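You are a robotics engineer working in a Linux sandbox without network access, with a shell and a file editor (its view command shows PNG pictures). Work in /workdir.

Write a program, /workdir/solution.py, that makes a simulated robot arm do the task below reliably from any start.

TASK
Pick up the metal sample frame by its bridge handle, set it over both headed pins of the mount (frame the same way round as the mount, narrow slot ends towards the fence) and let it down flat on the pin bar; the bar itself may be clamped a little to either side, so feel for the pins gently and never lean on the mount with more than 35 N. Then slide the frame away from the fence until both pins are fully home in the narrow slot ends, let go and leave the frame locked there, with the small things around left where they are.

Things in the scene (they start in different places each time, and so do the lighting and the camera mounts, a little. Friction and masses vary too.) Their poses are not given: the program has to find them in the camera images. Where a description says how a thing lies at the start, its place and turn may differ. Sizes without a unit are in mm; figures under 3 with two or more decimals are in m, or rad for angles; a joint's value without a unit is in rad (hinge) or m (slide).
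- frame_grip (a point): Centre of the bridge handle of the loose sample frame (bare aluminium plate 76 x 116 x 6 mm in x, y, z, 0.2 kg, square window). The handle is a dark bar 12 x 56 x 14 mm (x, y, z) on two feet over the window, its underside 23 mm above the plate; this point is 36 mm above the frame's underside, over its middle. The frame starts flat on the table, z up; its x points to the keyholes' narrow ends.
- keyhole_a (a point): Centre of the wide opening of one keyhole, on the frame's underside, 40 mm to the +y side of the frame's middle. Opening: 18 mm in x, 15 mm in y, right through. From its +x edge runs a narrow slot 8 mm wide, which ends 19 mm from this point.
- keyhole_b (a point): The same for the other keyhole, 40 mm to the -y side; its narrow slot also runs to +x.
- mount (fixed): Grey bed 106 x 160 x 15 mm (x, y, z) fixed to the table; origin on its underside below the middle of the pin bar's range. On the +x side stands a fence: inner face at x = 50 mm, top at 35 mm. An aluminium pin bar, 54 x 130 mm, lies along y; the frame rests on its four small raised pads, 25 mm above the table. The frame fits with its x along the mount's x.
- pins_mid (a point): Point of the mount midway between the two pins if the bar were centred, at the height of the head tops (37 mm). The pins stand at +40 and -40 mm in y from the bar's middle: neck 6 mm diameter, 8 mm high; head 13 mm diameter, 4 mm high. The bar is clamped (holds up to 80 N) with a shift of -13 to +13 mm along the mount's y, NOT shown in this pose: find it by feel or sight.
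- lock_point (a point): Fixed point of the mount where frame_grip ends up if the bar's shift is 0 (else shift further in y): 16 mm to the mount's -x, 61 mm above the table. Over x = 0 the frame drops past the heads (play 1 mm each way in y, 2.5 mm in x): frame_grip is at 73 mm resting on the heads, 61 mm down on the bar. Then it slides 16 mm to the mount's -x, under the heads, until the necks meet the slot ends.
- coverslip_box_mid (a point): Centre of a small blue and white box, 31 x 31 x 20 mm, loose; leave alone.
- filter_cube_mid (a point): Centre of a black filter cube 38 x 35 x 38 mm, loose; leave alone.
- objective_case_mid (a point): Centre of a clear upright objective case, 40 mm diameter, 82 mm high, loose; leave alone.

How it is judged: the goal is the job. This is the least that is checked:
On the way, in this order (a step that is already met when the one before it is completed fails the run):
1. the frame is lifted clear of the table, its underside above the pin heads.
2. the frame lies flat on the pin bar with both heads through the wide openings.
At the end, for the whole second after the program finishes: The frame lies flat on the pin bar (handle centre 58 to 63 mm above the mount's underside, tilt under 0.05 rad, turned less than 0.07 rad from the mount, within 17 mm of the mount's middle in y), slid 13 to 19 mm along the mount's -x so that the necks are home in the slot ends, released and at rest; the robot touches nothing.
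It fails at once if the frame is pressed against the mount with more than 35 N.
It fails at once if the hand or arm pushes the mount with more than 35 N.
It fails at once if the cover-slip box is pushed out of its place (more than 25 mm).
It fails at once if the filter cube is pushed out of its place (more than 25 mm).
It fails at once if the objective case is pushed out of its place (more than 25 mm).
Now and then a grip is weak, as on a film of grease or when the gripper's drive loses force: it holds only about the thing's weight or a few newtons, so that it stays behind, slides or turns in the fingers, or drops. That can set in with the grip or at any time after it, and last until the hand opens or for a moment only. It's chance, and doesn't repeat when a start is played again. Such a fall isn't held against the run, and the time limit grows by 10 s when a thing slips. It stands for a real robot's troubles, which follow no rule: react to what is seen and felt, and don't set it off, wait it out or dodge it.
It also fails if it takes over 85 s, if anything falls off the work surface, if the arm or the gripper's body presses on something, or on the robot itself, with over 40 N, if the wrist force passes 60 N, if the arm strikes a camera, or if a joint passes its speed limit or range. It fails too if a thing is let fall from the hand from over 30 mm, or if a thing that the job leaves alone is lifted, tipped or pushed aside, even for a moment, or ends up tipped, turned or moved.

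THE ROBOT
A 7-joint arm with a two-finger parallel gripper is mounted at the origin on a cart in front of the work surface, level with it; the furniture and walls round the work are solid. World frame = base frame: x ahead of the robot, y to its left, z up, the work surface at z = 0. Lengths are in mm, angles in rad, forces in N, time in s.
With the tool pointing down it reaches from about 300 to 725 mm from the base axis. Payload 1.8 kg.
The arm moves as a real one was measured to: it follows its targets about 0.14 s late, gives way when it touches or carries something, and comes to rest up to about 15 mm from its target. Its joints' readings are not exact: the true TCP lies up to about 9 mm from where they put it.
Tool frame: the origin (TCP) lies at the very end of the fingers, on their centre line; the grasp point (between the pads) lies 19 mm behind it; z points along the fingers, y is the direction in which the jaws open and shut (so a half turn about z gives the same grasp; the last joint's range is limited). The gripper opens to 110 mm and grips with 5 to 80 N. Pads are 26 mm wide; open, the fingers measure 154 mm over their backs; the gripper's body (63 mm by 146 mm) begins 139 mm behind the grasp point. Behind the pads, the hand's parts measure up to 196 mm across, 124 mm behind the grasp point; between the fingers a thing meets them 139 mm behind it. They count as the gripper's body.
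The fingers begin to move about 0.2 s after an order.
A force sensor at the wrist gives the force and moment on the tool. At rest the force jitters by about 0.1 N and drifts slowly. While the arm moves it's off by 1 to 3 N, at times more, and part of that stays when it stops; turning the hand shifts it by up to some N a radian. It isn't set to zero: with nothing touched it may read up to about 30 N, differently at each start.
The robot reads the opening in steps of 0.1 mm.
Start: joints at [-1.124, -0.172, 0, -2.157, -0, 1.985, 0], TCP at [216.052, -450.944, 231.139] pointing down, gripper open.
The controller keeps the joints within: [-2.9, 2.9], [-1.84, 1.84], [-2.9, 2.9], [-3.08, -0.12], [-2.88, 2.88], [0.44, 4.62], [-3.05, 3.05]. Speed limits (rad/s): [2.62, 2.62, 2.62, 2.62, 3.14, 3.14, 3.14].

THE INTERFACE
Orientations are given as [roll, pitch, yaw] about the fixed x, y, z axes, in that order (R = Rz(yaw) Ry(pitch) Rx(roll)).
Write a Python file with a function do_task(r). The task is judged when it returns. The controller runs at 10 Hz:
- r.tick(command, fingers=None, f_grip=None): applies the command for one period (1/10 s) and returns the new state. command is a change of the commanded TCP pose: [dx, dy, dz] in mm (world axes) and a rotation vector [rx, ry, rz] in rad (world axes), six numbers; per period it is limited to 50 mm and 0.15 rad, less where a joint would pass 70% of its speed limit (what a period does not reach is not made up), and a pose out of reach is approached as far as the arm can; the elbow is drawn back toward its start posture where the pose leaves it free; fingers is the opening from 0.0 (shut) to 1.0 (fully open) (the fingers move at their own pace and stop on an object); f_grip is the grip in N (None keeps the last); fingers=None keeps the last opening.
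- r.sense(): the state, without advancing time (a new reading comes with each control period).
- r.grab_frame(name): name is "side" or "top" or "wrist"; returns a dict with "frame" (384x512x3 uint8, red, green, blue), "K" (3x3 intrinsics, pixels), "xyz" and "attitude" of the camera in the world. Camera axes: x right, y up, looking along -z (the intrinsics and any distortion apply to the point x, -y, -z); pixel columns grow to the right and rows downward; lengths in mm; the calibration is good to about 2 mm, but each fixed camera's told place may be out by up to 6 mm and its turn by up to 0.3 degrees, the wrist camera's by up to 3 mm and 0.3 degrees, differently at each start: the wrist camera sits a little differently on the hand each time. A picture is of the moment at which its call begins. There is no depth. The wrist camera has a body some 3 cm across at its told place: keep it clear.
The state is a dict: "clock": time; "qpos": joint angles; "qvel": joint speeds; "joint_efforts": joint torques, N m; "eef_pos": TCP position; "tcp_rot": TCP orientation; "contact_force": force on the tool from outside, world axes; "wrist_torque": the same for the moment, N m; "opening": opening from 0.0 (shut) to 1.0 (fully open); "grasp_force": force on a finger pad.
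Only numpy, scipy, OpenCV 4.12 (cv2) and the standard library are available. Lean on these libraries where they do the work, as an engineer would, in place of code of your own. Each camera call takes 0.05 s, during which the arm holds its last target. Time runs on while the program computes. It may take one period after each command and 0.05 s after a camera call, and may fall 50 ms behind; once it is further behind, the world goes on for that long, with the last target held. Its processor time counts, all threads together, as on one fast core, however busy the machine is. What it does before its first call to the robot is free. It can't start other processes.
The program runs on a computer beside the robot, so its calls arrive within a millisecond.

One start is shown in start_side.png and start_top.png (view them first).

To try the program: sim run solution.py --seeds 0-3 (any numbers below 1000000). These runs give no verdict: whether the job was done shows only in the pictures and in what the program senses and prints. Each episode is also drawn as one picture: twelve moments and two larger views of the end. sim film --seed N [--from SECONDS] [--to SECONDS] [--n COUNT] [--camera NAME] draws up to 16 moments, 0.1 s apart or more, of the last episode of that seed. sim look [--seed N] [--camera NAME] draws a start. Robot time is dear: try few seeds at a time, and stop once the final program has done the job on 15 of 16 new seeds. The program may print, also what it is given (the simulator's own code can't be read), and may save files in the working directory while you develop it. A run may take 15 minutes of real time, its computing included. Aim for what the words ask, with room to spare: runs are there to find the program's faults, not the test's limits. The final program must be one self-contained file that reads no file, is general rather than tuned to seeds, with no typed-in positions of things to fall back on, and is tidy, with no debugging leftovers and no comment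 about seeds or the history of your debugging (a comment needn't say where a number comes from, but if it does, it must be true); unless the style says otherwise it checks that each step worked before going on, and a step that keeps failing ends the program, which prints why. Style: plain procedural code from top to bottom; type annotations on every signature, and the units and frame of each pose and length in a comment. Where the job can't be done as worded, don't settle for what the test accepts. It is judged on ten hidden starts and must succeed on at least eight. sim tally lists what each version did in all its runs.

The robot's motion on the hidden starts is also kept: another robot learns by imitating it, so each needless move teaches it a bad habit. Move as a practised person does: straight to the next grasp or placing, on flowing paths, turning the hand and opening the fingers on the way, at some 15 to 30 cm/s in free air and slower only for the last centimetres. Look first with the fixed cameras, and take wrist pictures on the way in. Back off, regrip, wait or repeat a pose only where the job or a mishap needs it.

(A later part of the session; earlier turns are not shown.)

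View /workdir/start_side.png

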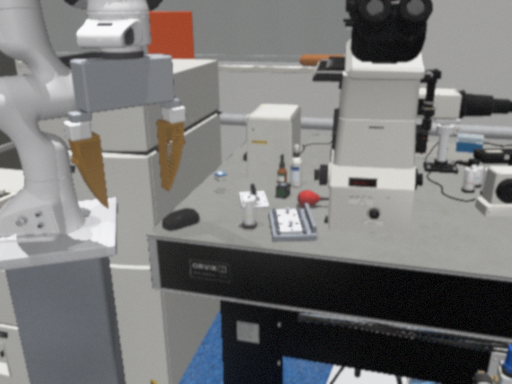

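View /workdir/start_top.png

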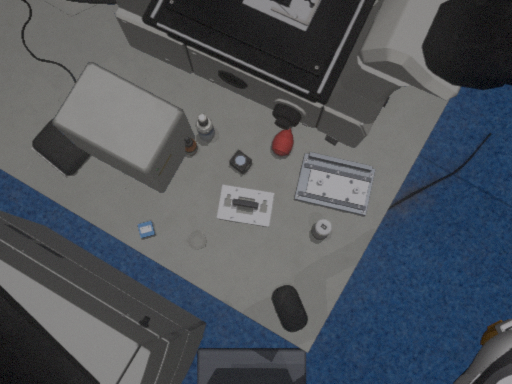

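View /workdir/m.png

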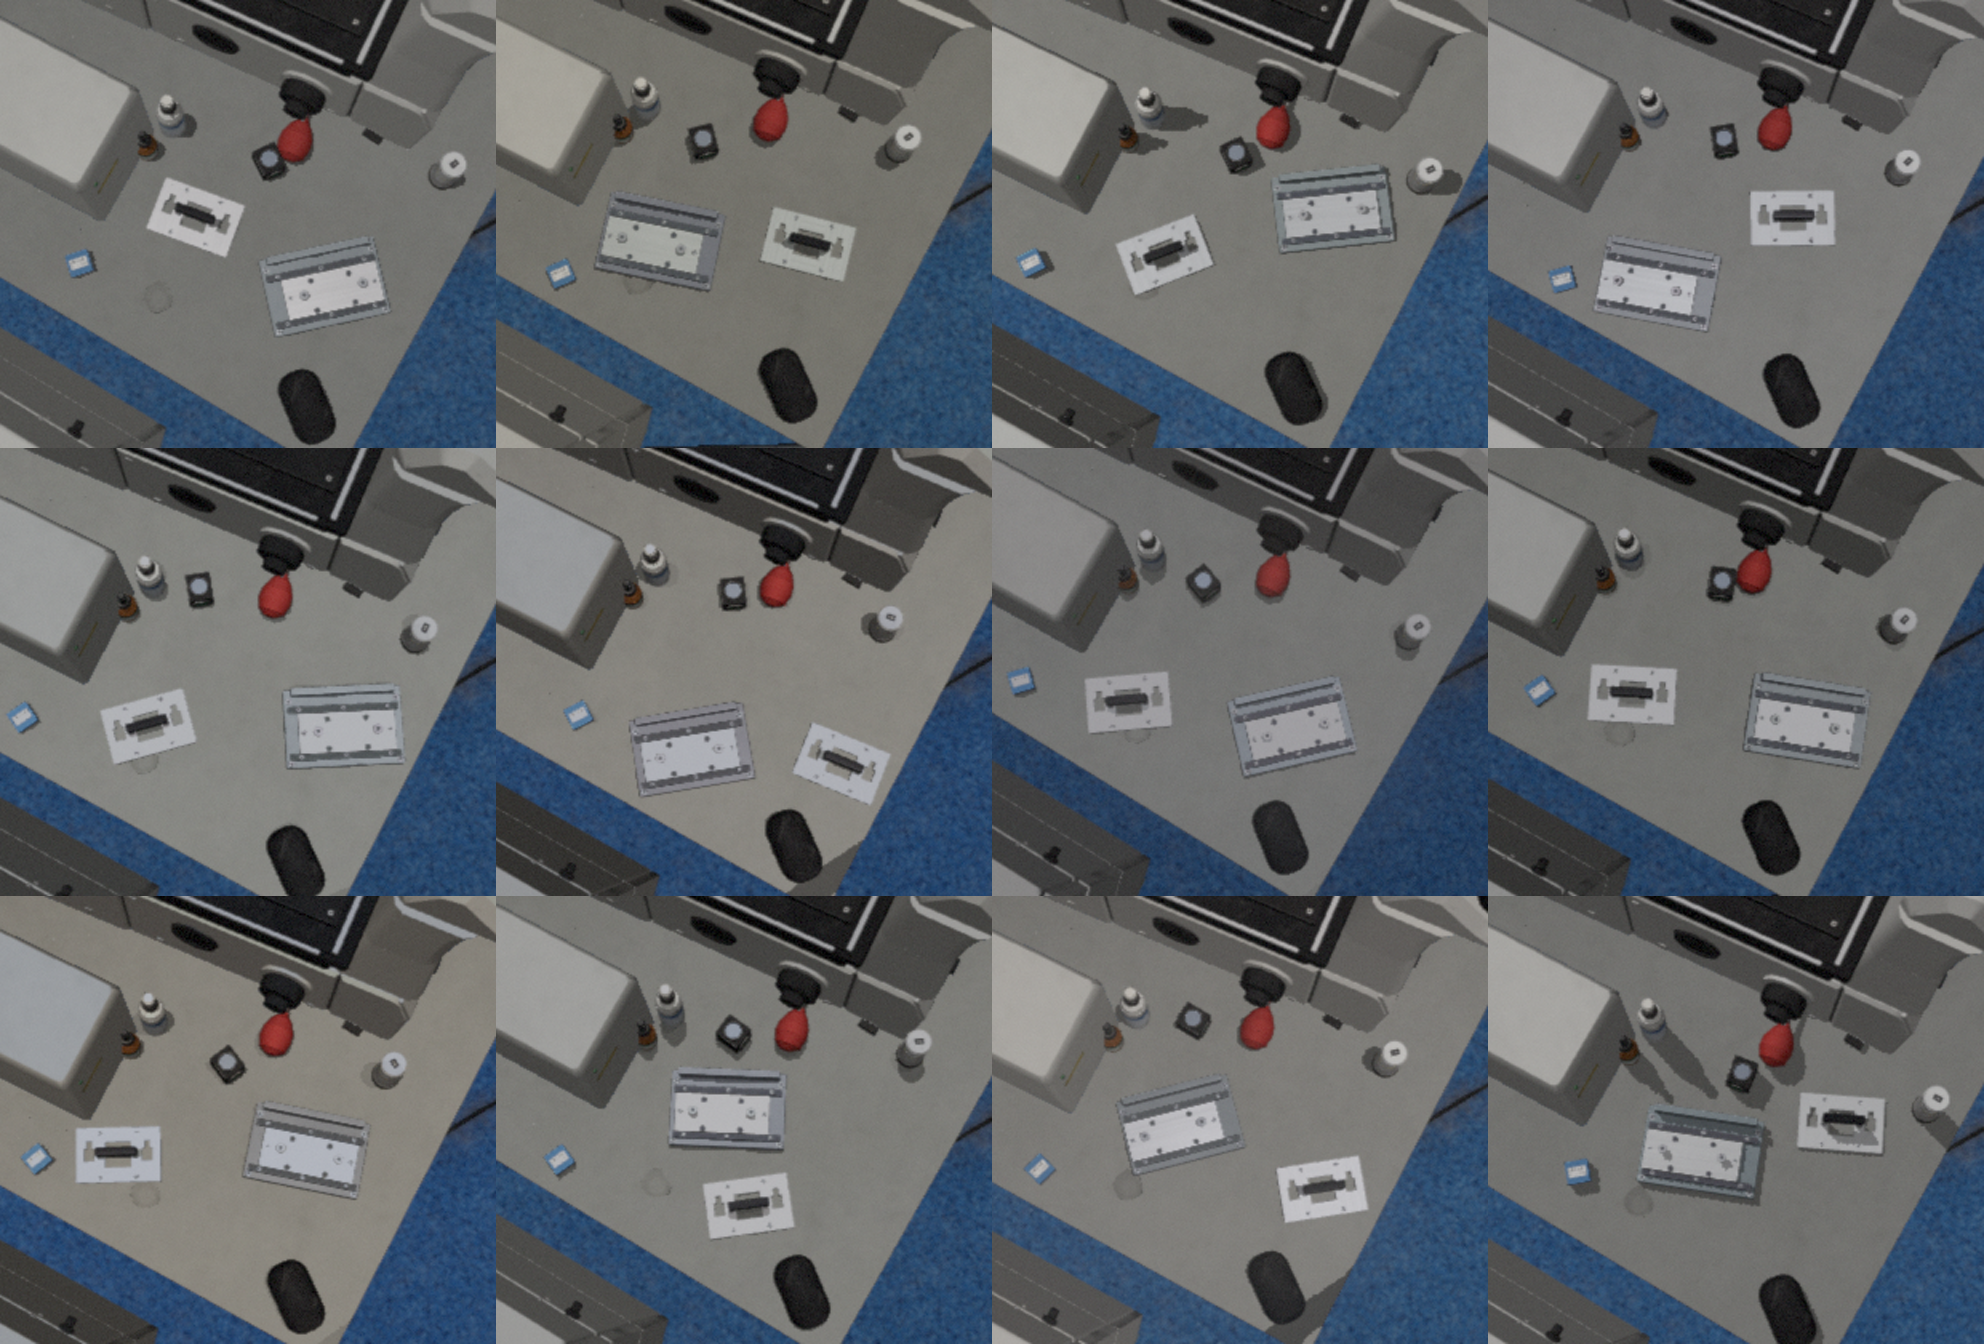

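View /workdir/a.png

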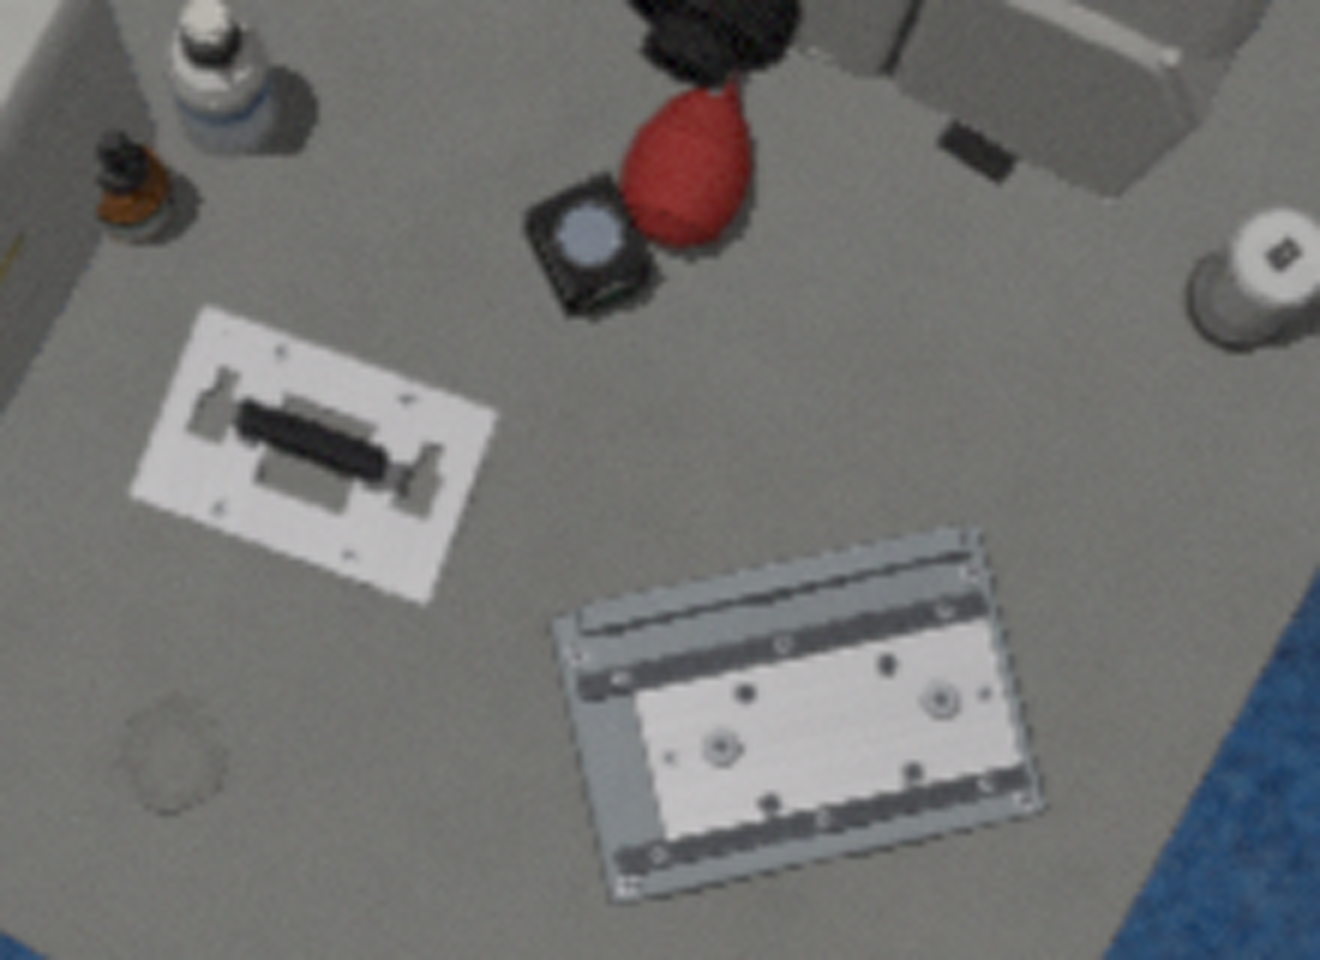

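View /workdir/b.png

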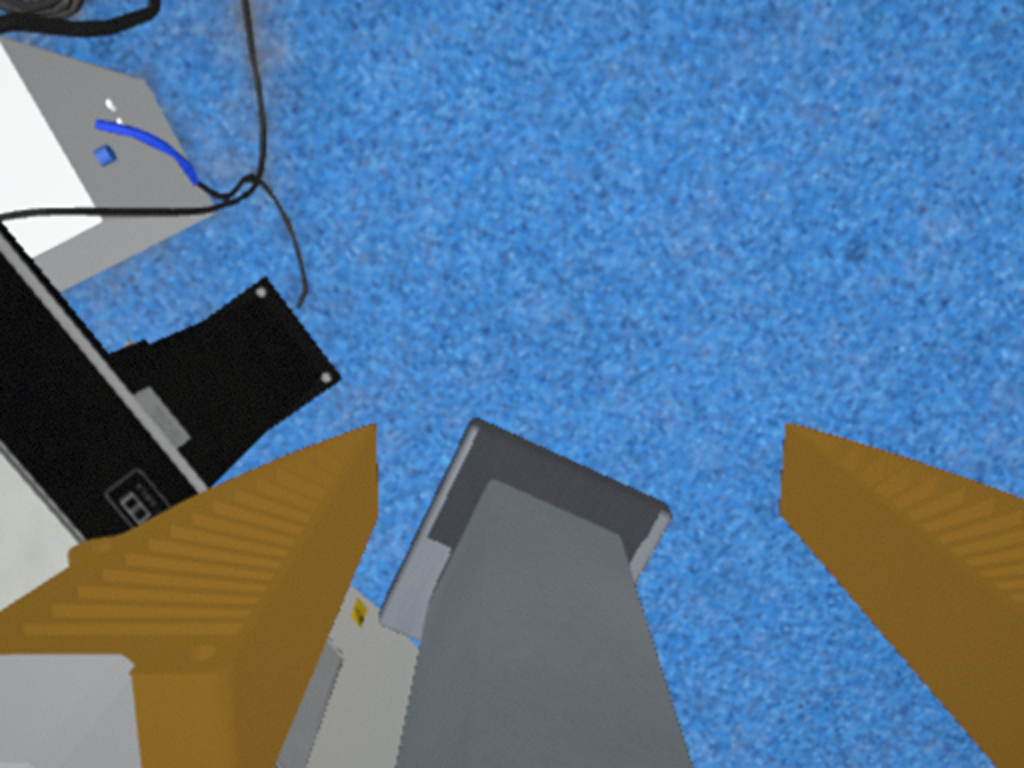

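```bash
cd /workdir; cat > top.py <<'E'
import numpy as np, cv2
from scipy.spatial.transform import Rotation as Rot
def cam(sh):
    R=Rot.from_euler('xyz',sh['attitude']).as_matrix()@np.diag([1,-1,-1.])
    return R,np.array(sh['xyz'],float),np.array(sh['K'])
def proj(sh,P):
    R,t,K=cam(sh); q=(P-t)@R@K.T; return q[...,:2]/q[...,2:]
def back(sh,uv,z):
    R,t,K=cam(sh); d=np.c_[uv,np.ones(len(uv))]@np.linalg.inv(K).T@R.T
    return t+d*((z-t[2])/d[:,2:])
def find(sh,size,z):
    g=cv2.GaussianBlur(cv2.cvtColor(sh['frame'],cv2.COLOR_RGB2GRAY),(0,0),0.6)
    best=[]
    for th in range(70,250,6):
        cs,_=cv2.findContours((g>th).astype(np.uint8),cv2.RETR_LIST,cv2.CHAIN_APPROX_NONE)
        for c in cs:
            if not 100<len(c)<400: continue
            p=back(sh,c[:,0].astype(float),z)[:,:2].astype(np.float32)
            (x,y),(w,h),a=cv2.minAreaRect(p)
            if w>h: w,h,a=h,w,a+90
            fill=cv2.contourArea(p)/(w*h+1e-9)
            e=abs(w-size[0])+abs(h-size[1])+50*(1-fill)
            best.append((e,x,y,(np.radians(a)+np.pi/2)%np.pi-np.pi/2,w,h,th))
    return min(best)
if __name__=='__main__':
    import pickle
    np.set_printoptions(precision=2,suppress=True,linewidth=200)
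    for s in range(12):
        d=pickle.load(open(f'd/s{s}.pk','rb'))
        print(s,np.array(find(d['top'],(76,116),6)),np.array(find(d['top'],(54,130),23)))
E
python3 top.py
```

```text
0 [  2.41 574.33  66.61  -0.35  75.98 116.07 154.  ] [   5.52  472.57 -118.93    0.21   52.87  129.68  154.  ]
1 [   3.02  500.7  -109.76   -0.27   76.16  116.4   136.  ] [  5.67 501.72 101.04  -0.22  53.33 131.35 124.  ]
2 [  2.91 509.04  89.8    0.35  76.37 115.97 148.  ] [   5.51  555.97 -143.67    0.08   52.85  129.61  142.  ]
3 [  1.84 551.72 -97.36  -0.01  76.5  116.36 136.  ] [  5.81 456.96 103.57  -0.19  53.31 130.89 142.  ]
4 [  3.52 498.35 109.98   0.23  75.24 115.66 154.  ] [   7.1   480.07 -158.3     0.02   52.39  130.89  154.  ]
5 [   4.1   424.68 -153.51   -0.41   76.42  115.51  154.  ] [  6.6  439.36  53.94   0.15  52.37 130.41 148.  ]
6 [  2.64 496.41 126.54   0.11  75.93 115.96 136.  ] [   7.27  460.45 -106.15    0.25   52.77  131.56  136.  ]
7 [  3.53 512.43  99.44  -0.07  75.28 115.58 142.  ] [   6.28  465.2  -132.46   -0.17   52.68  130.89  136.  ]
8 [  3.35 514.7  152.52  -0.02  76.16 115.17 154.  ] [   5.95  503.61 -110.48   -0.23   52.05  129.84  154.  ]
9 [  2.83 438.14  -8.93   0.15  75.84 116.1  154.  ] [  7.24 563.41  28.15  -0.03  52.24 130.98 154.  ]
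10 [   3.34  447.77 -150.23    0.13   76.58  115.73  160.  ] [  5.07 532.29  52.3    0.23  53.34 130.92 142.  ]
11 [   2.85  563.41 -159.38   -0.07   75.72  115.81  136.  ] [  5.04 514.13  44.09  -0.14  52.87 129.88 130.  ]
```

```bash
cd /workdir; (sed '/^if __name__/,$d' top.py; cat <<'E'
import pickle
def do_task(r):
    L=[];P=[]
    sh=r.grab_frame('top'); f=find(sh,(76,116),6); b=find(sh,(54,130),23)
    s=r.sense(); c=np.r_[s['eef_pos'],s['tcp_rot'][2]]
    def tk(n,fi=None):
        nonlocal c
        d=n-c; s=r.tick([*d[:3],0,0,d[3]],fi); c=n.copy(); L.append((c.copy(),s))
    def go(t,T,fi=None,pics=False):
        a=c.copy(); n=int(T*10)
        for i in range(1,n+1):
            u=i/n; tk(a+(t-a)*(3*u*u-2*u**3),fi)
            if pics and i%4==0: pic()
    def wait(n):
        for i in range(n): tk(c)
    def pic(): P.append((r.sense(),r.grab_frame('wrist')))
    go(np.array([f[1],f[2],160,f[3]-np.pi/2]),3.5,0.4); wait(8); pic()
    go(np.array([f[1],f[2],65,f[3]-np.pi/2]),1.2,pics=True); wait(8); pic()
    go(np.array([b[1],b[2],140,b[3]-np.pi/2]),1.5); wait(8); pic()
    go(np.array([b[1],b[2],70,b[3]-np.pi/2]),1.0); wait(8); pic()
    for ax in range(3):
        for sg in (1,-1):
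            for i in range(10):
                n=c.copy(); n[ax]+=sg*0.7; tk(n)
            wait(3)
    pickle.dump((L,P,f,b),open('d/ex.pk','wb'))
E
) > ex.py; sim run ex.py --seeds 0; python3 - <<'E'
import pickle,numpy as np,cv2
np.set_printoptions(precision=2,suppress=True,linewidth=200)
L,P,f,b=pickle.load(open('d/ex.pk','rb'))
for c,s in L: print(f"{s['clock']:.2f}",c,s['eef_pos']-c[:3],1000*np.array([(s['tcp_rot'][0])%(2*np.pi)-np.pi,s['tcp_rot'][1],s['tcp_rot'][2]-c[3]]).round(3),s['contact_force'],round(s['opening'],2))
ims=[cv2.resize(P[i][1]['frame'][:,:,::-1],None,fx=2,fy=2,interpolation=cv2.INTER_CUBIC) for i in (0,4,5,6)]
cv2.imwrite('a.png',np.vstack([np.hstack(ims[:2]),np.hstack(ims[2:])]))
E
```

View /workdir/a.png

```text
seed 0: ran (19.9 s)
  peaks (forces smoothed over 0.04 s; joint_speed as a share of its limit): {'wrist_N': 0.93, 'joint_speed': 0.3}
seed 0 drawn, picture: /workdir/pics/film_15_0.png
1 run
0.15 [ 216.88 -449.64  231.1    -1.13] [-0.85 -1.24  0.17] [-0. -0.  2.] [ 2.4   4.68 -7.68] 1.0
0.25 [ 219.4  -446.    230.6    -1.13] [-3.17 -4.73  0.62] [-0. -0.  8.] [ 2.17  4.37 -7.54] 1.0
0.35 [ 223.47 -440.13  229.79   -1.14] [-6.11 -9.4   0.77] [-1.  1. 19.] [ 1.98  5.18 -6.94] 0.77
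0.45 [ 228.99 -432.15  228.69   -1.15] [ -8.75 -14.24   0.15] [-2.  5. 26.] [ 2.16  4.26 -6.78] 0.47
0.55 [ 235.87 -422.22  227.32   -1.17] [-10.45 -18.63  -1.09] [-4. 10. 32.] [ 1.8   4.33 -8.75] 0.41
0.65 [ 244.   -410.47  225.7    -1.19] [-11.68 -22.05  -2.15] [-7. 16. 37.] [ 1.71  5.2  -7.6 ] 0.4
0.75 [ 253.29 -397.06  223.86   -1.21] [-12.71 -24.76  -2.37] [-10.  19.  42.] [ 0.4   3.07 -6.81] 0.4
0.85 [ 263.62 -382.13  221.8    -1.23] [-13.22 -26.83  -1.85] [-12.  20.  47.] [ 2.41  2.84 -7.43] 0.4
0.95 [ 274.91 -365.83  219.56   -1.26] [-13.69 -28.36  -1.  ] [-12.  20.  50.] [ 1.55  3.11 -8.48] 0.4
1.05 [ 287.06 -348.29  217.14   -1.28] [-14.22 -29.53  -0.18] [-13.  19.  54.] [ 2.16  4.5  -7.15] 0.4
1.15 [ 299.95 -329.66  214.57   -1.31] [-14.75 -30.44   0.4 ] [-13.  18.  57.] [ 3.03  4.45 -7.59] 0.4
1.25 [ 313.5  -310.1   211.88   -1.34] [-15.23 -31.14   0.76] [-14.  18.  59.] [ 1.87  4.5  -7.58] 0.4
1.35 [ 327.6  -289.74  209.08   -1.37] [-15.66 -31.63   0.95] [-14.  17.  61.] [ 1.69  5.64 -9.58] 0.4
1.45 [ 342.15 -268.72  206.18   -1.41] [-16.05 -31.96   1.07] [-15.  16.  63.] [ 2.31  2.77 -7.65] 0.4
1.55 [ 357.05 -247.2   203.22   -1.44] [-16.43 -32.13   1.17] [-15.  14.  64.] [ 2.23  5.38 -7.22] 0.4
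1.65 [ 372.2  -225.32  200.2    -1.47] [-16.82 -32.17   1.26] [-16.  12.  65.] [ 2.83  5.36 -6.04] 0.4
1.75 [ 387.5  -203.22  197.16   -1.51] [-17.2  -32.11   1.37] [-16.  10.  66.] [ 2.77  5.39 -8.18] 0.4
1.85 [ 402.85 -181.05  194.11   -1.54] [-18.06 -31.92   1.93] [-16.   6.  66.] [ 3.86  3.96 -8.54] 0.4
1.95 [ 418.15 -158.95  191.06   -1.57] [-19.67 -31.63   3.39] [-14.   0.  66.] [ 4.79  4.18 -8.52] 0.4
2.05 [ 433.31 -137.07  188.05   -1.61] [-21.97 -31.45   5.28] [-11.  -8.  65.] [ 4.71  4.72 -7.06] 0.4
2.15 [ 448.21 -115.55  185.09   -1.64] [-24.92 -31.37   5.81] [ -7. -16.  64.] [ 1.87  5.37 -8.17] 0.4
2.25 [462.76 -94.53 182.19  -1.67] [-27.72 -30.76   5.05] [ -4. -21.  62.] [ 3.31  4.41 -6.48] 0.4
2.35 [476.85 -74.17 179.39  -1.71] [-28.94 -29.14   4.44] [  0. -20.  59.] [ 2.79  4.68 -8.3 ] 0.4
2.45 [490.4  -54.61 176.69  -1.74] [-28.61 -26.42   4.32] [  4. -13.  55.] [ 2.54  5.69 -8.27] 0.4
2.55 [503.3  -35.98 174.13  -1.76] [-27.85 -24.27   4.44] [ 6. -7. 51.] [ 2.61  4.47 -7.7 ] 0.4
2.65 [515.44 -18.44 171.71  -1.79] [-27.05 -23.21   4.49] [ 6. -5. 49.] [ 3.51  4.31 -7.42] 0.4
2.75 [526.73  -2.14 169.47  -1.82] [-26.07 -22.15   4.32] [ 6. -4. 46.] [ 3.87  5.75 -9.2 ] 0.4
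2.85 [537.07  12.79 167.41  -1.84] [-24.89 -20.75   3.97] [ 5. -3. 43.] [ 3.55  3.28 -6.83] 0.4
2.95 [546.35  26.2  165.57  -1.86] [-23.46 -18.98   3.5 ] [ 4. -2. 40.] [ 3.85  4.45 -7.03] 0.4
3.05 [554.48  37.95 163.95  -1.88] [-21.52 -16.45   2.91] [ 3.  0. 38.] [ 2.84  3.19 -6.42] 0.4
3.15 [561.36  47.88 162.58  -1.89] [-19.14 -13.13   2.21] [ 3.  3. 35.] [ 3.6   4.65 -8.1 ] 0.4
3.25 [566.89  55.86 161.48  -1.91] [-16.44  -9.71   1.43] [ 3.  6. 31.] [ 3.4   4.15 -7.23] 0.4
3.35 [570.96  61.74 160.67  -1.92] [-13.47  -6.48   0.56] [ 3.  9. 27.] [ 2.87  3.32 -7.45] 0.4
3.45 [573.47  65.37 160.17  -1.92] [-10.32  -3.28  -0.44] [ 3. 12. 22.] [ 2.91  4.46 -7.04] 0.4
3.55 [574.33  66.61 160.    -1.92] [-7.04  0.08 -1.5 ] [ 2. 14. 17.] [ 3.65  3.91 -8.36] 0.4
3.65 [574.33  66.61 160.    -1.92] [-4.52  2.38 -2.37] [ 2. 16. 14.] [ 2.95  4.37 -8.04] 0.4
3.75 [574.33  66.61 160.    -1.92] [-3.35  2.42 -2.79] [ 2. 16. 12.] [ 3.18  4.31 -8.06] 0.4
3.85 [574.33  66.61 160.    -1.92] [-2.92  1.44 -2.82] [ 2. 14. 11.] [ 3.23  4.05 -7.62] 0.4
3.95 [574.33  66.61 160.    -1.92] [-2.61  0.62 -2.84] [ 3. 13. 10.] [ 2.97  4.33 -7.82] 0.4
4.05 [574.33  66.61 160.    -1.92] [-2.38  0.13 -2.96] [ 3. 11. 10.] [ 2.98  4.18 -7.74] 0.4
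4.15 [574.33  66.61 160.    -1.92] [-2.23 -0.16 -3.11] [ 4. 10. 10.] [ 2.86  4.33 -7.67] 0.4
4.25 [574.33  66.61 160.    -1.92] [-2.11 -0.42 -3.27] [ 4.  8. 10.] [ 3.1   4.2  -7.52] 0.4
4.35 [574.33  66.61 160.    -1.92] [-1.98 -0.71 -3.41] [ 5.  7. 10.] [ 3.05  4.05 -7.81] 0.4
4.50 [574.33  66.61 158.13  -1.92] [-1.88 -1.1  -1.76] [5. 5. 9.] [ 3.12  4.28 -7.81] 0.4
4.60 [574.33  66.61 152.96  -1.92] [-1.95 -1.42  3.06] [5. 4. 9.] [ 3.25  4.44 -7.44] 0.4
4.70 [574.33  66.61 145.16  -1.92] [-2.46 -1.63  9.17] [3. 2. 9.] [ 2.78  3.77 -6.89] 0.4
4.80 [574.33  66.61 135.37  -1.92] [-2.66 -1.41 14.79] [-1.  1.  9.] [ 2.68  3.85 -7.39] 0.4
4.95 [574.33  66.61 124.27  -1.92] [-1.23 -0.28 15.11] [-5.  4.  9.] [ 3.52  4.37 -7.24] 0.4
5.05 [574.33  66.61 112.5   -1.92] [-0.39  0.39 17.63] [-7.  6.  9.] [ 3.11  3.74 -7.49] 0.4
5.15 [574.33  66.61 100.73  -1.92] [-0.09  1.01 18.28] [-8.  9.  9.] [ 1.3   3.52 -8.68] 0.4
5.25 [574.33  66.61  89.63  -1.92] [-0.3   1.69 17.22] [-10.  11.   8.] [ 3.09  2.33 -6.99] 0.4
5.40 [574.33  66.61  79.84  -1.92] [-1.15  2.47 10.65] [-14.  13.   8.] [ 2.32  4.93 -9.06] 0.4
5.50 [574.33  66.61  72.04  -1.92] [-1.    2.58 10.33] [-15.  14.   9.] [ 2.33  3.57 -7.62] 0.4
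5.60 [574.33  66.61  66.87  -1.92] [-0.83  2.57  8.36] [-14.  14.   9.] [ 2.81  4.15 -7.42] 0.4
5.70 [574.33  66.61  65.    -1.92] [-0.93  2.58  4.31] [-15.  13.   9.] [ 2.96  3.93 -7.59] 0.4
5.85 [574.33  66.61  65.    -1.92] [-1.05  2.52 -0.35] [-16.  12.   9.] [ 3.2   4.11 -8.09] 0.4
5.95 [574.33  66.61  65.    -1.92] [-0.91  2.21 -0.8 ] [-15.  11.   9.] [ 3.52  4.1  -7.26] 0.4
6.05 [574.33  66.61  65.    -1.92] [-0.7   1.89 -0.94] [-14.  10.   9.] [ 3.04  4.16 -7.56] 0.4
6.15 [574.33  66.61  65.    -1.92] [-0.6   1.51 -1.1 ] [-13.   8.   9.] [ 3.15  4.24 -7.64] 0.4
6.25 [574.33  66.61  65.    -1.92] [-0.53  1.15 -1.26] [-13.   7.   9.] [ 2.91  4.17 -7.62] 0.4
6.35 [574.33  66.61  65.    -1.92] [-0.46  0.79 -1.41] [-12.   5.  10.] [ 3.04  4.31 -7.41] 0.4
6.45 [574.33  66.61  65.    -1.92] [-0.4   0.41 -1.55] [-11.   4.  10.] [ 3.03  4.38 -7.71] 0.4
6.55 [574.33  66.61  65.    -1.92] [-0.34  0.07 -1.67] [-10.   2.  10.] [ 2.86  4.   -7.64] 0.4
6.70 [573.03  64.25  65.96  -1.92] [ 1.01  1.91 -2.79] [-10.   1.   2.] [ 3.39  4.47 -7.43] 0.4
6.80 [569.38  57.6   68.64  -1.9 ] [ 4.75  7.34 -5.58] [ -9.  -0. -19.] [ 2.79  4.58 -7.65] 0.4
6.90 [563.74  47.31  72.8   -1.86] [10.53 13.88 -9.85] [ -9.  -2. -40.] [ 2.78  4.89 -6.37] 0.4
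7.00 [556.47  34.06  78.16  -1.82] [ 16.57  19.09 -14.58] [ -8.  -5. -55.] [ 3.56  5.16 -7.69] 0.4
7.10 [547.93  18.5   84.44  -1.78] [ 21.72  22.49 -18.14] [ -6. -10. -64.] [ 3.96  5.47 -7.17] 0.4
7.20 [538.49   1.29  91.4   -1.72] [ 25.85  24.64 -19.86] [ -3. -11. -72.] [ 2.73  4.86 -7.63] 0.4
7.30 [528.5  -16.9   98.76  -1.67] [ 28.08  24.81 -20.01] [ -3. -12. -78.] [ 3.11  4.85 -8.42] 0.4
7.40 [518.33 -35.43 106.24  -1.61] [ 28.54  23.42 -19.12] [ -3. -13. -82.] [ 2.69  5.32 -6.  ] 0.4
7.50 [508.35 -53.63 113.6   -1.56] [ 27.84  21.28 -17.75] [ -5. -14. -83.] [ 2.53  4.72 -7.33] 0.4
7.60 [498.9  -70.84 120.56  -1.5 ] [ 26.27  18.84 -16.28] [ -6. -14. -82.] [ 2.71  4.78 -8.59] 0.4
7.70 [490.37 -86.4  126.84  -1.46] [ 24.05  16.1  -14.79] [ -7. -15. -77.] [ 2.36  5.05 -8.66] 0.4
7.80 [483.09 -99.65 132.2   -1.42] [ 21.37  12.99 -13.2 ] [ -8. -14. -69.] [ 3.01  5.24 -7.31] 0.4
7.90 [ 477.45 -109.93  136.36   -1.38] [ 18.37   9.46 -11.38] [ -9. -13. -59.] [ 2.44  5.43 -6.55] 0.4
8.00 [ 473.8  -116.59  139.04   -1.36] [15.07  5.3  -9.26] [ -9. -12. -46.] [ 1.44  3.62 -7.51] 0.4
8.10 [ 472.5  -118.95  140.     -1.36] [11.46  0.36 -6.8 ] [ -8. -11. -30.] [ 2.39  4.07 -6.86] 0.4
8.20 [ 472.5  -118.95  140.     -1.36] [ 8.85 -3.01 -4.98] [ -7. -11. -17.] [ 1.87  4.18 -7.29] 0.4
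8.30 [ 472.5  -118.95  140.     -1.36] [ 7.96 -3.25 -4.65] [ -7. -11. -12.] [ 2.85  4.61 -7.55] 0.4
8.40 [ 472.5  -118.95  140.     -1.36] [ 7.43 -3.12 -5.07] [ -8. -10. -10.] [ 2.64  4.25 -7.48] 0.4
8.50 [ 472.5  -118.95  140.     -1.36] [ 7.07 -3.03 -5.39] [ -8. -10.  -9.] [ 2.84  4.76 -7.74] 0.4
8.60 [ 472.5  -118.95  140.     -1.36] [ 6.96 -3.   -5.48] [ -9. -10.  -9.] [ 2.65  4.54 -7.59] 0.4
8.70 [ 472.5  -118.95  140.     -1.36] [ 6.96 -3.01 -5.48] [ -9. -10.  -9.] [ 2.81  4.63 -7.68] 0.4
8.80 [ 472.5  -118.95  140.     -1.36] [ 6.97 -3.   -5.48] [ -9. -10.  -9.] [ 2.76  4.53 -7.56] 0.4
8.90 [ 472.5  -118.95  140.     -1.36] [ 6.98 -2.93 -5.49] [ -9. -10.  -9.] [ 2.51  4.53 -7.77] 0.4
9.05 [ 472.5  -118.95  138.04   -1.36] [ 6.95 -2.72 -3.59] [ -9. -10.  -8.] [ 2.52  4.24 -7.57] 0.4
9.15 [ 472.5  -118.95  132.72   -1.36] [ 6.19 -2.39  1.04] [-10.  -9.  -8.] [ 3.1   4.43 -7.2 ] 0.4
9.25 [ 472.5  -118.95  124.88   -1.36] [ 4.26 -1.76  6.74] [-13.  -8.  -7.] [ 2.78  4.48 -7.08] 0.4
9.35 [ 472.5  -118.95  115.36   -1.36] [ 2.72 -1.16 12.2 ] [-12.  -8.  -7.] [ 3.17  4.46 -7.31] 0.4
9.45 [ 472.5  -118.95  105.     -1.36] [ 1.25 -0.57 16.22] [-9. -9. -7.] [ 2.64  4.67 -6.45] 0.4
9.55 [ 472.5  -118.95   94.64   -1.36] [ 0.1  -0.09 17.82] [ -7. -10.  -6.] [ 2.84  4.59 -7.77] 0.4
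9.65 [ 472.5  -118.95   85.12   -1.36] [-0.62  0.18 16.95] [ -7. -10.  -5.] [ 3.44  3.65 -7.19] 0.4
9.75 [ 472.5  -118.95   77.28   -1.36] [-1.01  0.23 14.14] [ -8. -10.  -5.] [ 2.47  4.05 -7.69] 0.4
9.85 [ 472.5  -118.95   71.96   -1.36] [-1.21  0.15  9.9 ] [-10. -10.  -5.] [ 2.47  4.6  -7.41] 0.4
9.95 [ 472.5  -118.95   70.     -1.36] [-1.29  0.03  4.59] [-12.  -9.  -5.] [ 2.27  4.95 -8.45] 0.4
10.05 [ 472.5  -118.95   70.     -1.36] [-1.27 -0.1   0.42] [-14.  -9.  -5.] [ 2.52  5.12 -8.43] 0.4
10.15 [ 472.5  -118.95   70.     -1.36] [-1.23 -0.15 -0.84] [-15.  -9.  -5.] [ 2.78  4.84 -8.07] 0.4
10.25 [ 472.5  -118.95   70.     -1.36] [-1.08 -0.2  -0.8 ] [-14.  -9.  -5.] [ 2.37  4.7  -7.27] 0.4
10.35 [ 472.5  -118.95   70.     -1.36] [-1.   -0.21 -0.78] [-14.  -9.  -5.] [ 2.73  4.52 -7.63] 0.4
10.45 [ 472.5  -118.95   70.     -1.36] [-0.98 -0.2  -0.78] [-14.  -9.  -5.] [ 2.68  4.71 -7.64] 0.4
10.55 [ 472.5  -118.95   70.     -1.36] [-0.98 -0.2  -0.78] [-14.  -9.  -5.] [ 2.81  4.76 -7.55] 0.4
10.65 [ 472.5  -118.95   70.     -1.36] [-0.97 -0.2  -0.77] [-14.  -9.  -5.] [ 2.75  4.75 -7.43] 0.4
10.75 [ 472.5  -118.95   70.     -1.36] [-0.98 -0.2  -0.78] [-14.  -9.  -5.] [ 2.44  4.78 -7.56] 0.4
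10.90 [ 473.2  -118.95   70.     -1.36] [-1.66 -0.21 -0.77] [-14.  -9.  -5.] [ 2.79  4.7  -7.41] 0.4
11.00 [ 473.9  -118.95   70.     -1.36] [-2.26 -0.15 -0.75] [-14.  -9.  -5.] [ 2.9   4.64 -7.8 ] 0.4
11.10 [ 474.6  -118.95   70.     -1.36] [-2.8  -0.04 -0.72] [-13.  -9.  -4.] [ 2.67  4.28 -7.64] 0.4
11.20 [ 475.3  -118.95   70.     -1.36] [-3.33  0.09 -0.69] [-13.  -9.  -4.] [ 2.53  4.71 -7.75] 0.4
11.30 [ 476.   -118.95   70.     -1.36] [-3.87  0.22 -0.66] [-13. -10.  -4.] [ 2.45  4.42 -7.58] 0.4
11.40 [ 476.7  -118.95   70.     -1.36] [-4.41  0.34 -0.63] [-12. -10.  -3.] [ 2.39  4.42 -7.56] 0.4
11.50 [ 477.4  -118.95   70.     -1.36] [-4.95  0.45 -0.6 ] [-12. -10.  -3.] [ 2.42  4.62 -8.09] 0.4
11.60 [ 478.1  -118.95   70.     -1.36] [-5.49  0.57 -0.57] [-12. -10.  -3.] [ 2.37  4.58 -7.73] 0.4
11.70 [ 478.8  -118.95   70.     -1.36] [-6.03  0.68 -0.54] [-11. -10.  -3.] [ 2.44  4.42 -7.8 ] 0.4
11.80 [ 479.5  -118.95   70.     -1.36] [-6.57  0.79 -0.5 ] [-11. -10.  -2.] [ 2.7   4.6  -7.54] 0.4
11.90 [ 479.5  -118.95   70.     -1.36] [-6.43  0.89 -0.48] [-11. -11.  -2.] [ 2.79  4.47 -7.77] 0.4
12.00 [ 479.5  -118.95   70.     -1.36] [-6.38  0.96 -0.47] [-11. -11.  -2.] [ 2.68  4.55 -7.68] 0.4
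12.10 [ 479.5  -118.95   70.     -1.36] [-6.37  0.96 -0.47] [-11. -11.  -2.] [ 2.58  4.42 -7.91] 0.4
12.20 [ 478.8  -118.95   70.     -1.36] [-5.68  0.94 -0.47] [-11. -11.  -2.] [ 2.78  4.53 -7.61] 0.4
12.30 [ 478.1  -118.95   70.     -1.36] [-5.01  0.84 -0.47] [-11. -11.  -2.] [ 2.48  4.71 -7.95] 0.4
12.40 [ 477.4  -118.95   70.     -1.36] [-4.34  0.71 -0.47] [-11. -11.  -2.] [ 2.39  4.71 -7.66] 0.4
12.50 [ 476.7  -118.95   70.     -1.36] [-3.68  0.55 -0.47] [-11. -11.  -3.] [ 2.75  4.69 -7.6 ] 0.4
12.60 [ 476.   -118.95   70.     -1.36] [-3.01  0.39 -0.47] [-11. -11.  -3.] [ 2.95  4.69 -7.57] 0.4
12.70 [ 475.3  -118.95   70.     -1.36] [-2.35  0.25 -0.47] [-11. -11.  -3.] [ 2.73  4.6  -7.74] 0.4
12.80 [ 474.6  -118.95   70.     -1.36] [-1.7   0.11 -0.47] [-11. -11.  -4.] [ 2.62  4.84 -7.57] 0.4
12.90 [ 473.9  -118.95   70.     -1.36] [-1.02 -0.04 -0.47] [-11. -11.  -4.] [ 2.71  4.82 -7.6 ] 0.4
13.00 [ 473.2  -118.95   70.     -1.36] [-0.36 -0.18 -0.47] [-11. -11.  -4.] [ 2.78  4.47 -7.69] 0.4
13.10 [ 472.5  -118.95   70.     -1.36] [ 0.31 -0.33 -0.46] [-11. -11.  -5.] [ 2.78  4.74 -7.89] 0.4
13.20 [ 472.5  -118.95   70.     -1.36] [ 0.27 -0.46 -0.47] [-11. -11.  -5.] [ 2.74  4.68 -7.44] 0.4
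13.30 [ 472.5  -118.95   70.     -1.36] [ 0.26 -0.53 -0.46] [-11. -11.  -5.] [ 2.67  4.41 -8.  ] 0.4
13.40 [ 472.5  -118.95   70.     -1.36] [ 0.25 -0.54 -0.46] [-11. -11.  -5.] [ 2.58  4.56 -7.62] 0.4
13.50 [ 472.5  -118.25   70.     -1.36] [ 0.27 -1.18 -0.47] [-11. -11.  -5.] [ 2.63  4.55 -7.71] 0.4
13.60 [ 472.5  -117.55   70.     -1.36] [ 0.34 -1.58 -0.47] [-11. -11.  -4.] [ 2.49  4.49 -7.84] 0.4
13.70 [ 472.5  -116.85   70.     -1.36] [ 0.47 -1.78 -0.46] [-11. -11.  -3.] [ 2.72  4.45 -7.74] 0.4
13.80 [ 472.5  -116.15   70.     -1.36] [ 0.61 -1.9  -0.46] [-11. -11.  -2.] [ 2.38  4.16 -7.45] 0.4
13.90 [ 472.5  -115.45   70.     -1.36] [ 0.76 -2.04 -0.46] [-11. -11.  -1.] [ 2.35  4.4  -7.45] 0.4
14.00 [ 472.5  -114.75   70.     -1.36] [ 0.88 -2.21 -0.47] [-11. -11.   0.] [ 2.5   4.79 -7.36] 0.4
14.10 [ 472.5  -114.05   70.     -1.36] [ 1.01 -2.39 -0.46] [-10. -10.   1.] [ 2.3   4.78 -7.11] 0.4
14.20 [ 472.5  -113.35   70.     -1.36] [ 1.14 -2.55 -0.47] [-10. -10.   2.] [ 2.62  4.68 -7.65] 0.4
14.30 [ 472.5  -112.65   70.     -1.36] [ 1.27 -2.71 -0.47] [-10. -10.   3.] [ 2.62  4.74 -7.58] 0.4
14.40 [ 472.5  -111.95   70.     -1.36] [ 1.4  -2.86 -0.47] [-10. -10.   4.] [ 2.76  4.18 -7.85] 0.4
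14.50 [ 472.5  -111.95   70.     -1.36] [ 1.52 -2.36 -0.47] [-10. -10.   5.] [ 2.62  4.75 -7.58] 0.4
14.60 [ 472.5  -111.95   70.     -1.36] [ 1.58 -2.11 -0.47] [-10. -10.   5.] [ 2.6   4.71 -7.55] 0.4
14.70 [ 472.5  -111.95   70.     -1.36] [ 1.6  -2.08 -0.47] [-10. -10.   5.] [ 2.61  4.23 -7.5 ] 0.4
14.80 [ 472.5  -112.65   70.     -1.36] [ 1.59 -1.38 -0.47] [-10. -10.   5.] [ 2.46  4.3  -7.79] 0.4
14.90 [ 472.5  -113.35   70.     -1.36] [ 1.59 -0.68 -0.47] [-10. -10.   5.] [ 2.38  4.31 -7.71] 0.4
15.00 [ 472.5  -114.05   70.     -1.36] [ 1.59  0.01 -0.47] [-10. -10.   5.] [ 2.46  4.37 -7.77] 0.4
15.10 [ 472.5  -114.75   70.     -1.36] [ 1.55  0.53 -0.47] [-10. -10.   5.] [ 2.62  4.76 -7.47] 0.4
15.20 [ 472.5  -115.45   70.     -1.36] [ 1.45  0.82 -0.47] [-10. -10.   4.] [ 2.41  4.24 -7.68] 0.4
15.30 [ 472.5  -116.15   70.     -1.36] [ 1.31  0.96 -0.47] [-10. -10.   3.] [ 2.53  4.43 -7.81] 0.4
15.40 [ 472.5  -116.85   70.     -1.36] [ 1.17  1.08 -0.47] [-10. -10.   2.] [ 2.57  4.41 -7.56] 0.4
15.50 [ 472.5  -117.55   70.     -1.36] [ 1.04  1.23 -0.47] [-10. -10.   0.] [ 2.69  4.28 -7.6 ] 0.4
15.60 [ 472.5  -118.25   70.     -1.36] [ 0.91  1.4  -0.47] [-10. -10.  -1.] [ 2.76  4.07 -7.6 ] 0.4
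15.70 [ 472.5  -118.95   70.     -1.36] [ 0.78  1.59 -0.47] [-10. -10.  -2.] [ 2.69  4.63 -7.66] 0.4
15.80 [ 472.5  -118.95   70.     -1.36] [ 0.66  1.11 -0.47] [-10. -10.  -3.] [ 2.7   4.79 -7.78] 0.4
15.90 [ 472.5  -118.95   70.     -1.36] [ 0.59  0.84 -0.47] [-10. -10.  -3.] [ 2.75  4.64 -7.81] 0.4
16.00 [ 472.5  -118.95   70.     -1.36] [ 0.57  0.78 -0.47] [-10. -10.  -3.] [ 2.78  4.74 -7.72] 0.4
16.10 [ 472.5  -118.95   70.7    -1.36] [ 0.57  0.78 -1.17] [-10. -10.  -3.] [ 2.9   4.83 -7.55] 0.4
16.20 [ 472.5  -118.95   71.4    -1.36] [ 0.57  0.78 -1.87] [-10. -10.  -3.] [ 2.65  4.67 -7.83] 0.4
16.30 [ 472.5  -118.95   72.1    -1.36] [ 0.58  0.78 -2.57] [-10. -10.  -3.] [ 2.75  4.64 -7.9 ] 0.4
16.40 [ 472.5  -118.95   72.8    -1.36] [ 0.58  0.78 -3.27] [-10. -10.  -3.] [ 2.48  4.69 -7.79] 0.4
16.50 [ 472.5  -118.95   73.5    -1.36] [ 0.58  0.77 -3.97] [-10. -10.  -3.] [ 2.62  4.82 -7.89] 0.4
16.60 [ 472.5  -118.95   74.2    -1.36] [ 0.57  0.77 -4.67] [-10. -10.  -4.] [ 2.61  4.66 -7.52] 0.4
16.70 [ 472.5  -118.95   74.9    -1.36] [ 0.57  0.75 -5.36] [-10. -10.  -4.] [ 2.6   4.78 -7.78] 0.4
16.80 [ 472.5  -118.95   75.6    -1.36] [ 0.56  0.73 -6.07] [-10. -10.  -4.] [ 2.71  4.78 -7.59] 0.4
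16.90 [ 472.5  -118.95   76.3    -1.36] [ 0.55  0.7  -6.77] [-10. -10.  -4.] [ 2.77  4.91 -7.63] 0.4
17.00 [ 472.5  -118.95   77.     -1.36] [ 0.55  0.68 -7.47] [-10. -10.  -4.] [ 2.59  4.7  -7.71] 0.4
17.10 [ 472.5  -118.95   77.     -1.36] [ 0.55  0.66 -7.47] [-10. -10.  -4.] [ 2.76  4.92 -7.74] 0.4
17.20 [ 472.5  -118.95   77.     -1.36] [ 0.54  0.65 -7.47] [-10. -10.  -4.] [ 2.7   4.57 -7.64] 0.4
17.30 [ 472.5  -118.95   77.     -1.36] [ 0.54  0.63 -7.47] [-10. -10.  -4.] [ 2.47  4.57 -7.75] 0.4
17.40 [ 472.5  -118.95   76.3    -1.36] [ 0.54  0.62 -6.77] [-10. -10.  -4.] [ 2.38  4.68 -7.56] 0.4
17.50 [ 472.5  -118.95   75.6    -1.36] [ 0.54  0.61 -6.07] [-10. -10.  -4.] [ 2.47  4.66 -7.71] 0.4
17.60 [ 472.5  -118.95   74.9    -1.36] [ 0.53  0.61 -5.37] [-10. -10.  -4.] [ 2.6   4.54 -7.89] 0.4
17.70 [ 472.5  -118.95   74.2    -1.36] [ 0.54  0.6  -4.66] [-10. -10.  -4.] [ 2.66  4.73 -7.78] 0.4
17.80 [ 472.5  -118.95   73.5    -1.36] [ 0.53  0.59 -3.97] [-10. -10.  -4.] [ 2.6   4.96 -7.76] 0.4
17.90 [ 472.5  -118.95   72.8    -1.36] [ 0.53  0.59 -3.27] [-10. -10.  -4.] [ 2.53  4.78 -7.67] 0.4
18.00 [ 472.5  -118.95   72.1    -1.36] [ 0.53  0.58 -2.57] [-10. -10.  -4.] [ 2.7   4.86 -7.65] 0.4
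18.10 [ 472.5  -118.95   71.4    -1.36] [ 0.52  0.58 -1.88] [-10. -10.  -4.] [ 2.69  4.61 -7.86] 0.4
18.20 [ 472.5  -118.95   70.7    -1.36] [ 0.52  0.57 -1.17] [-10. -10.  -4.] [ 2.59  4.77 -7.85] 0.4
18.30 [ 472.5  -118.95   70.     -1.36] [ 0.52  0.56 -0.47] [-10. -10.  -4.] [ 2.86  4.61 -7.74] 0.4
18.40 [ 472.5  -118.95   70.     -1.36] [ 0.53  0.55 -0.46] [-10. -10.  -4.] [ 2.75  4.7  -7.84] 0.4
18.50 [ 472.5  -118.95   70.     -1.36] [ 0.52  0.54 -0.47] [-10. -10.  -4.] [ 2.53  4.49 -7.71] 0.4
18.60 [ 472.5  -118.95   70.     -1.36] [ 0.52  0.54 -0.47] [-10. -10.  -4.] [ 2.38  4.7  -7.56] 0.4
```

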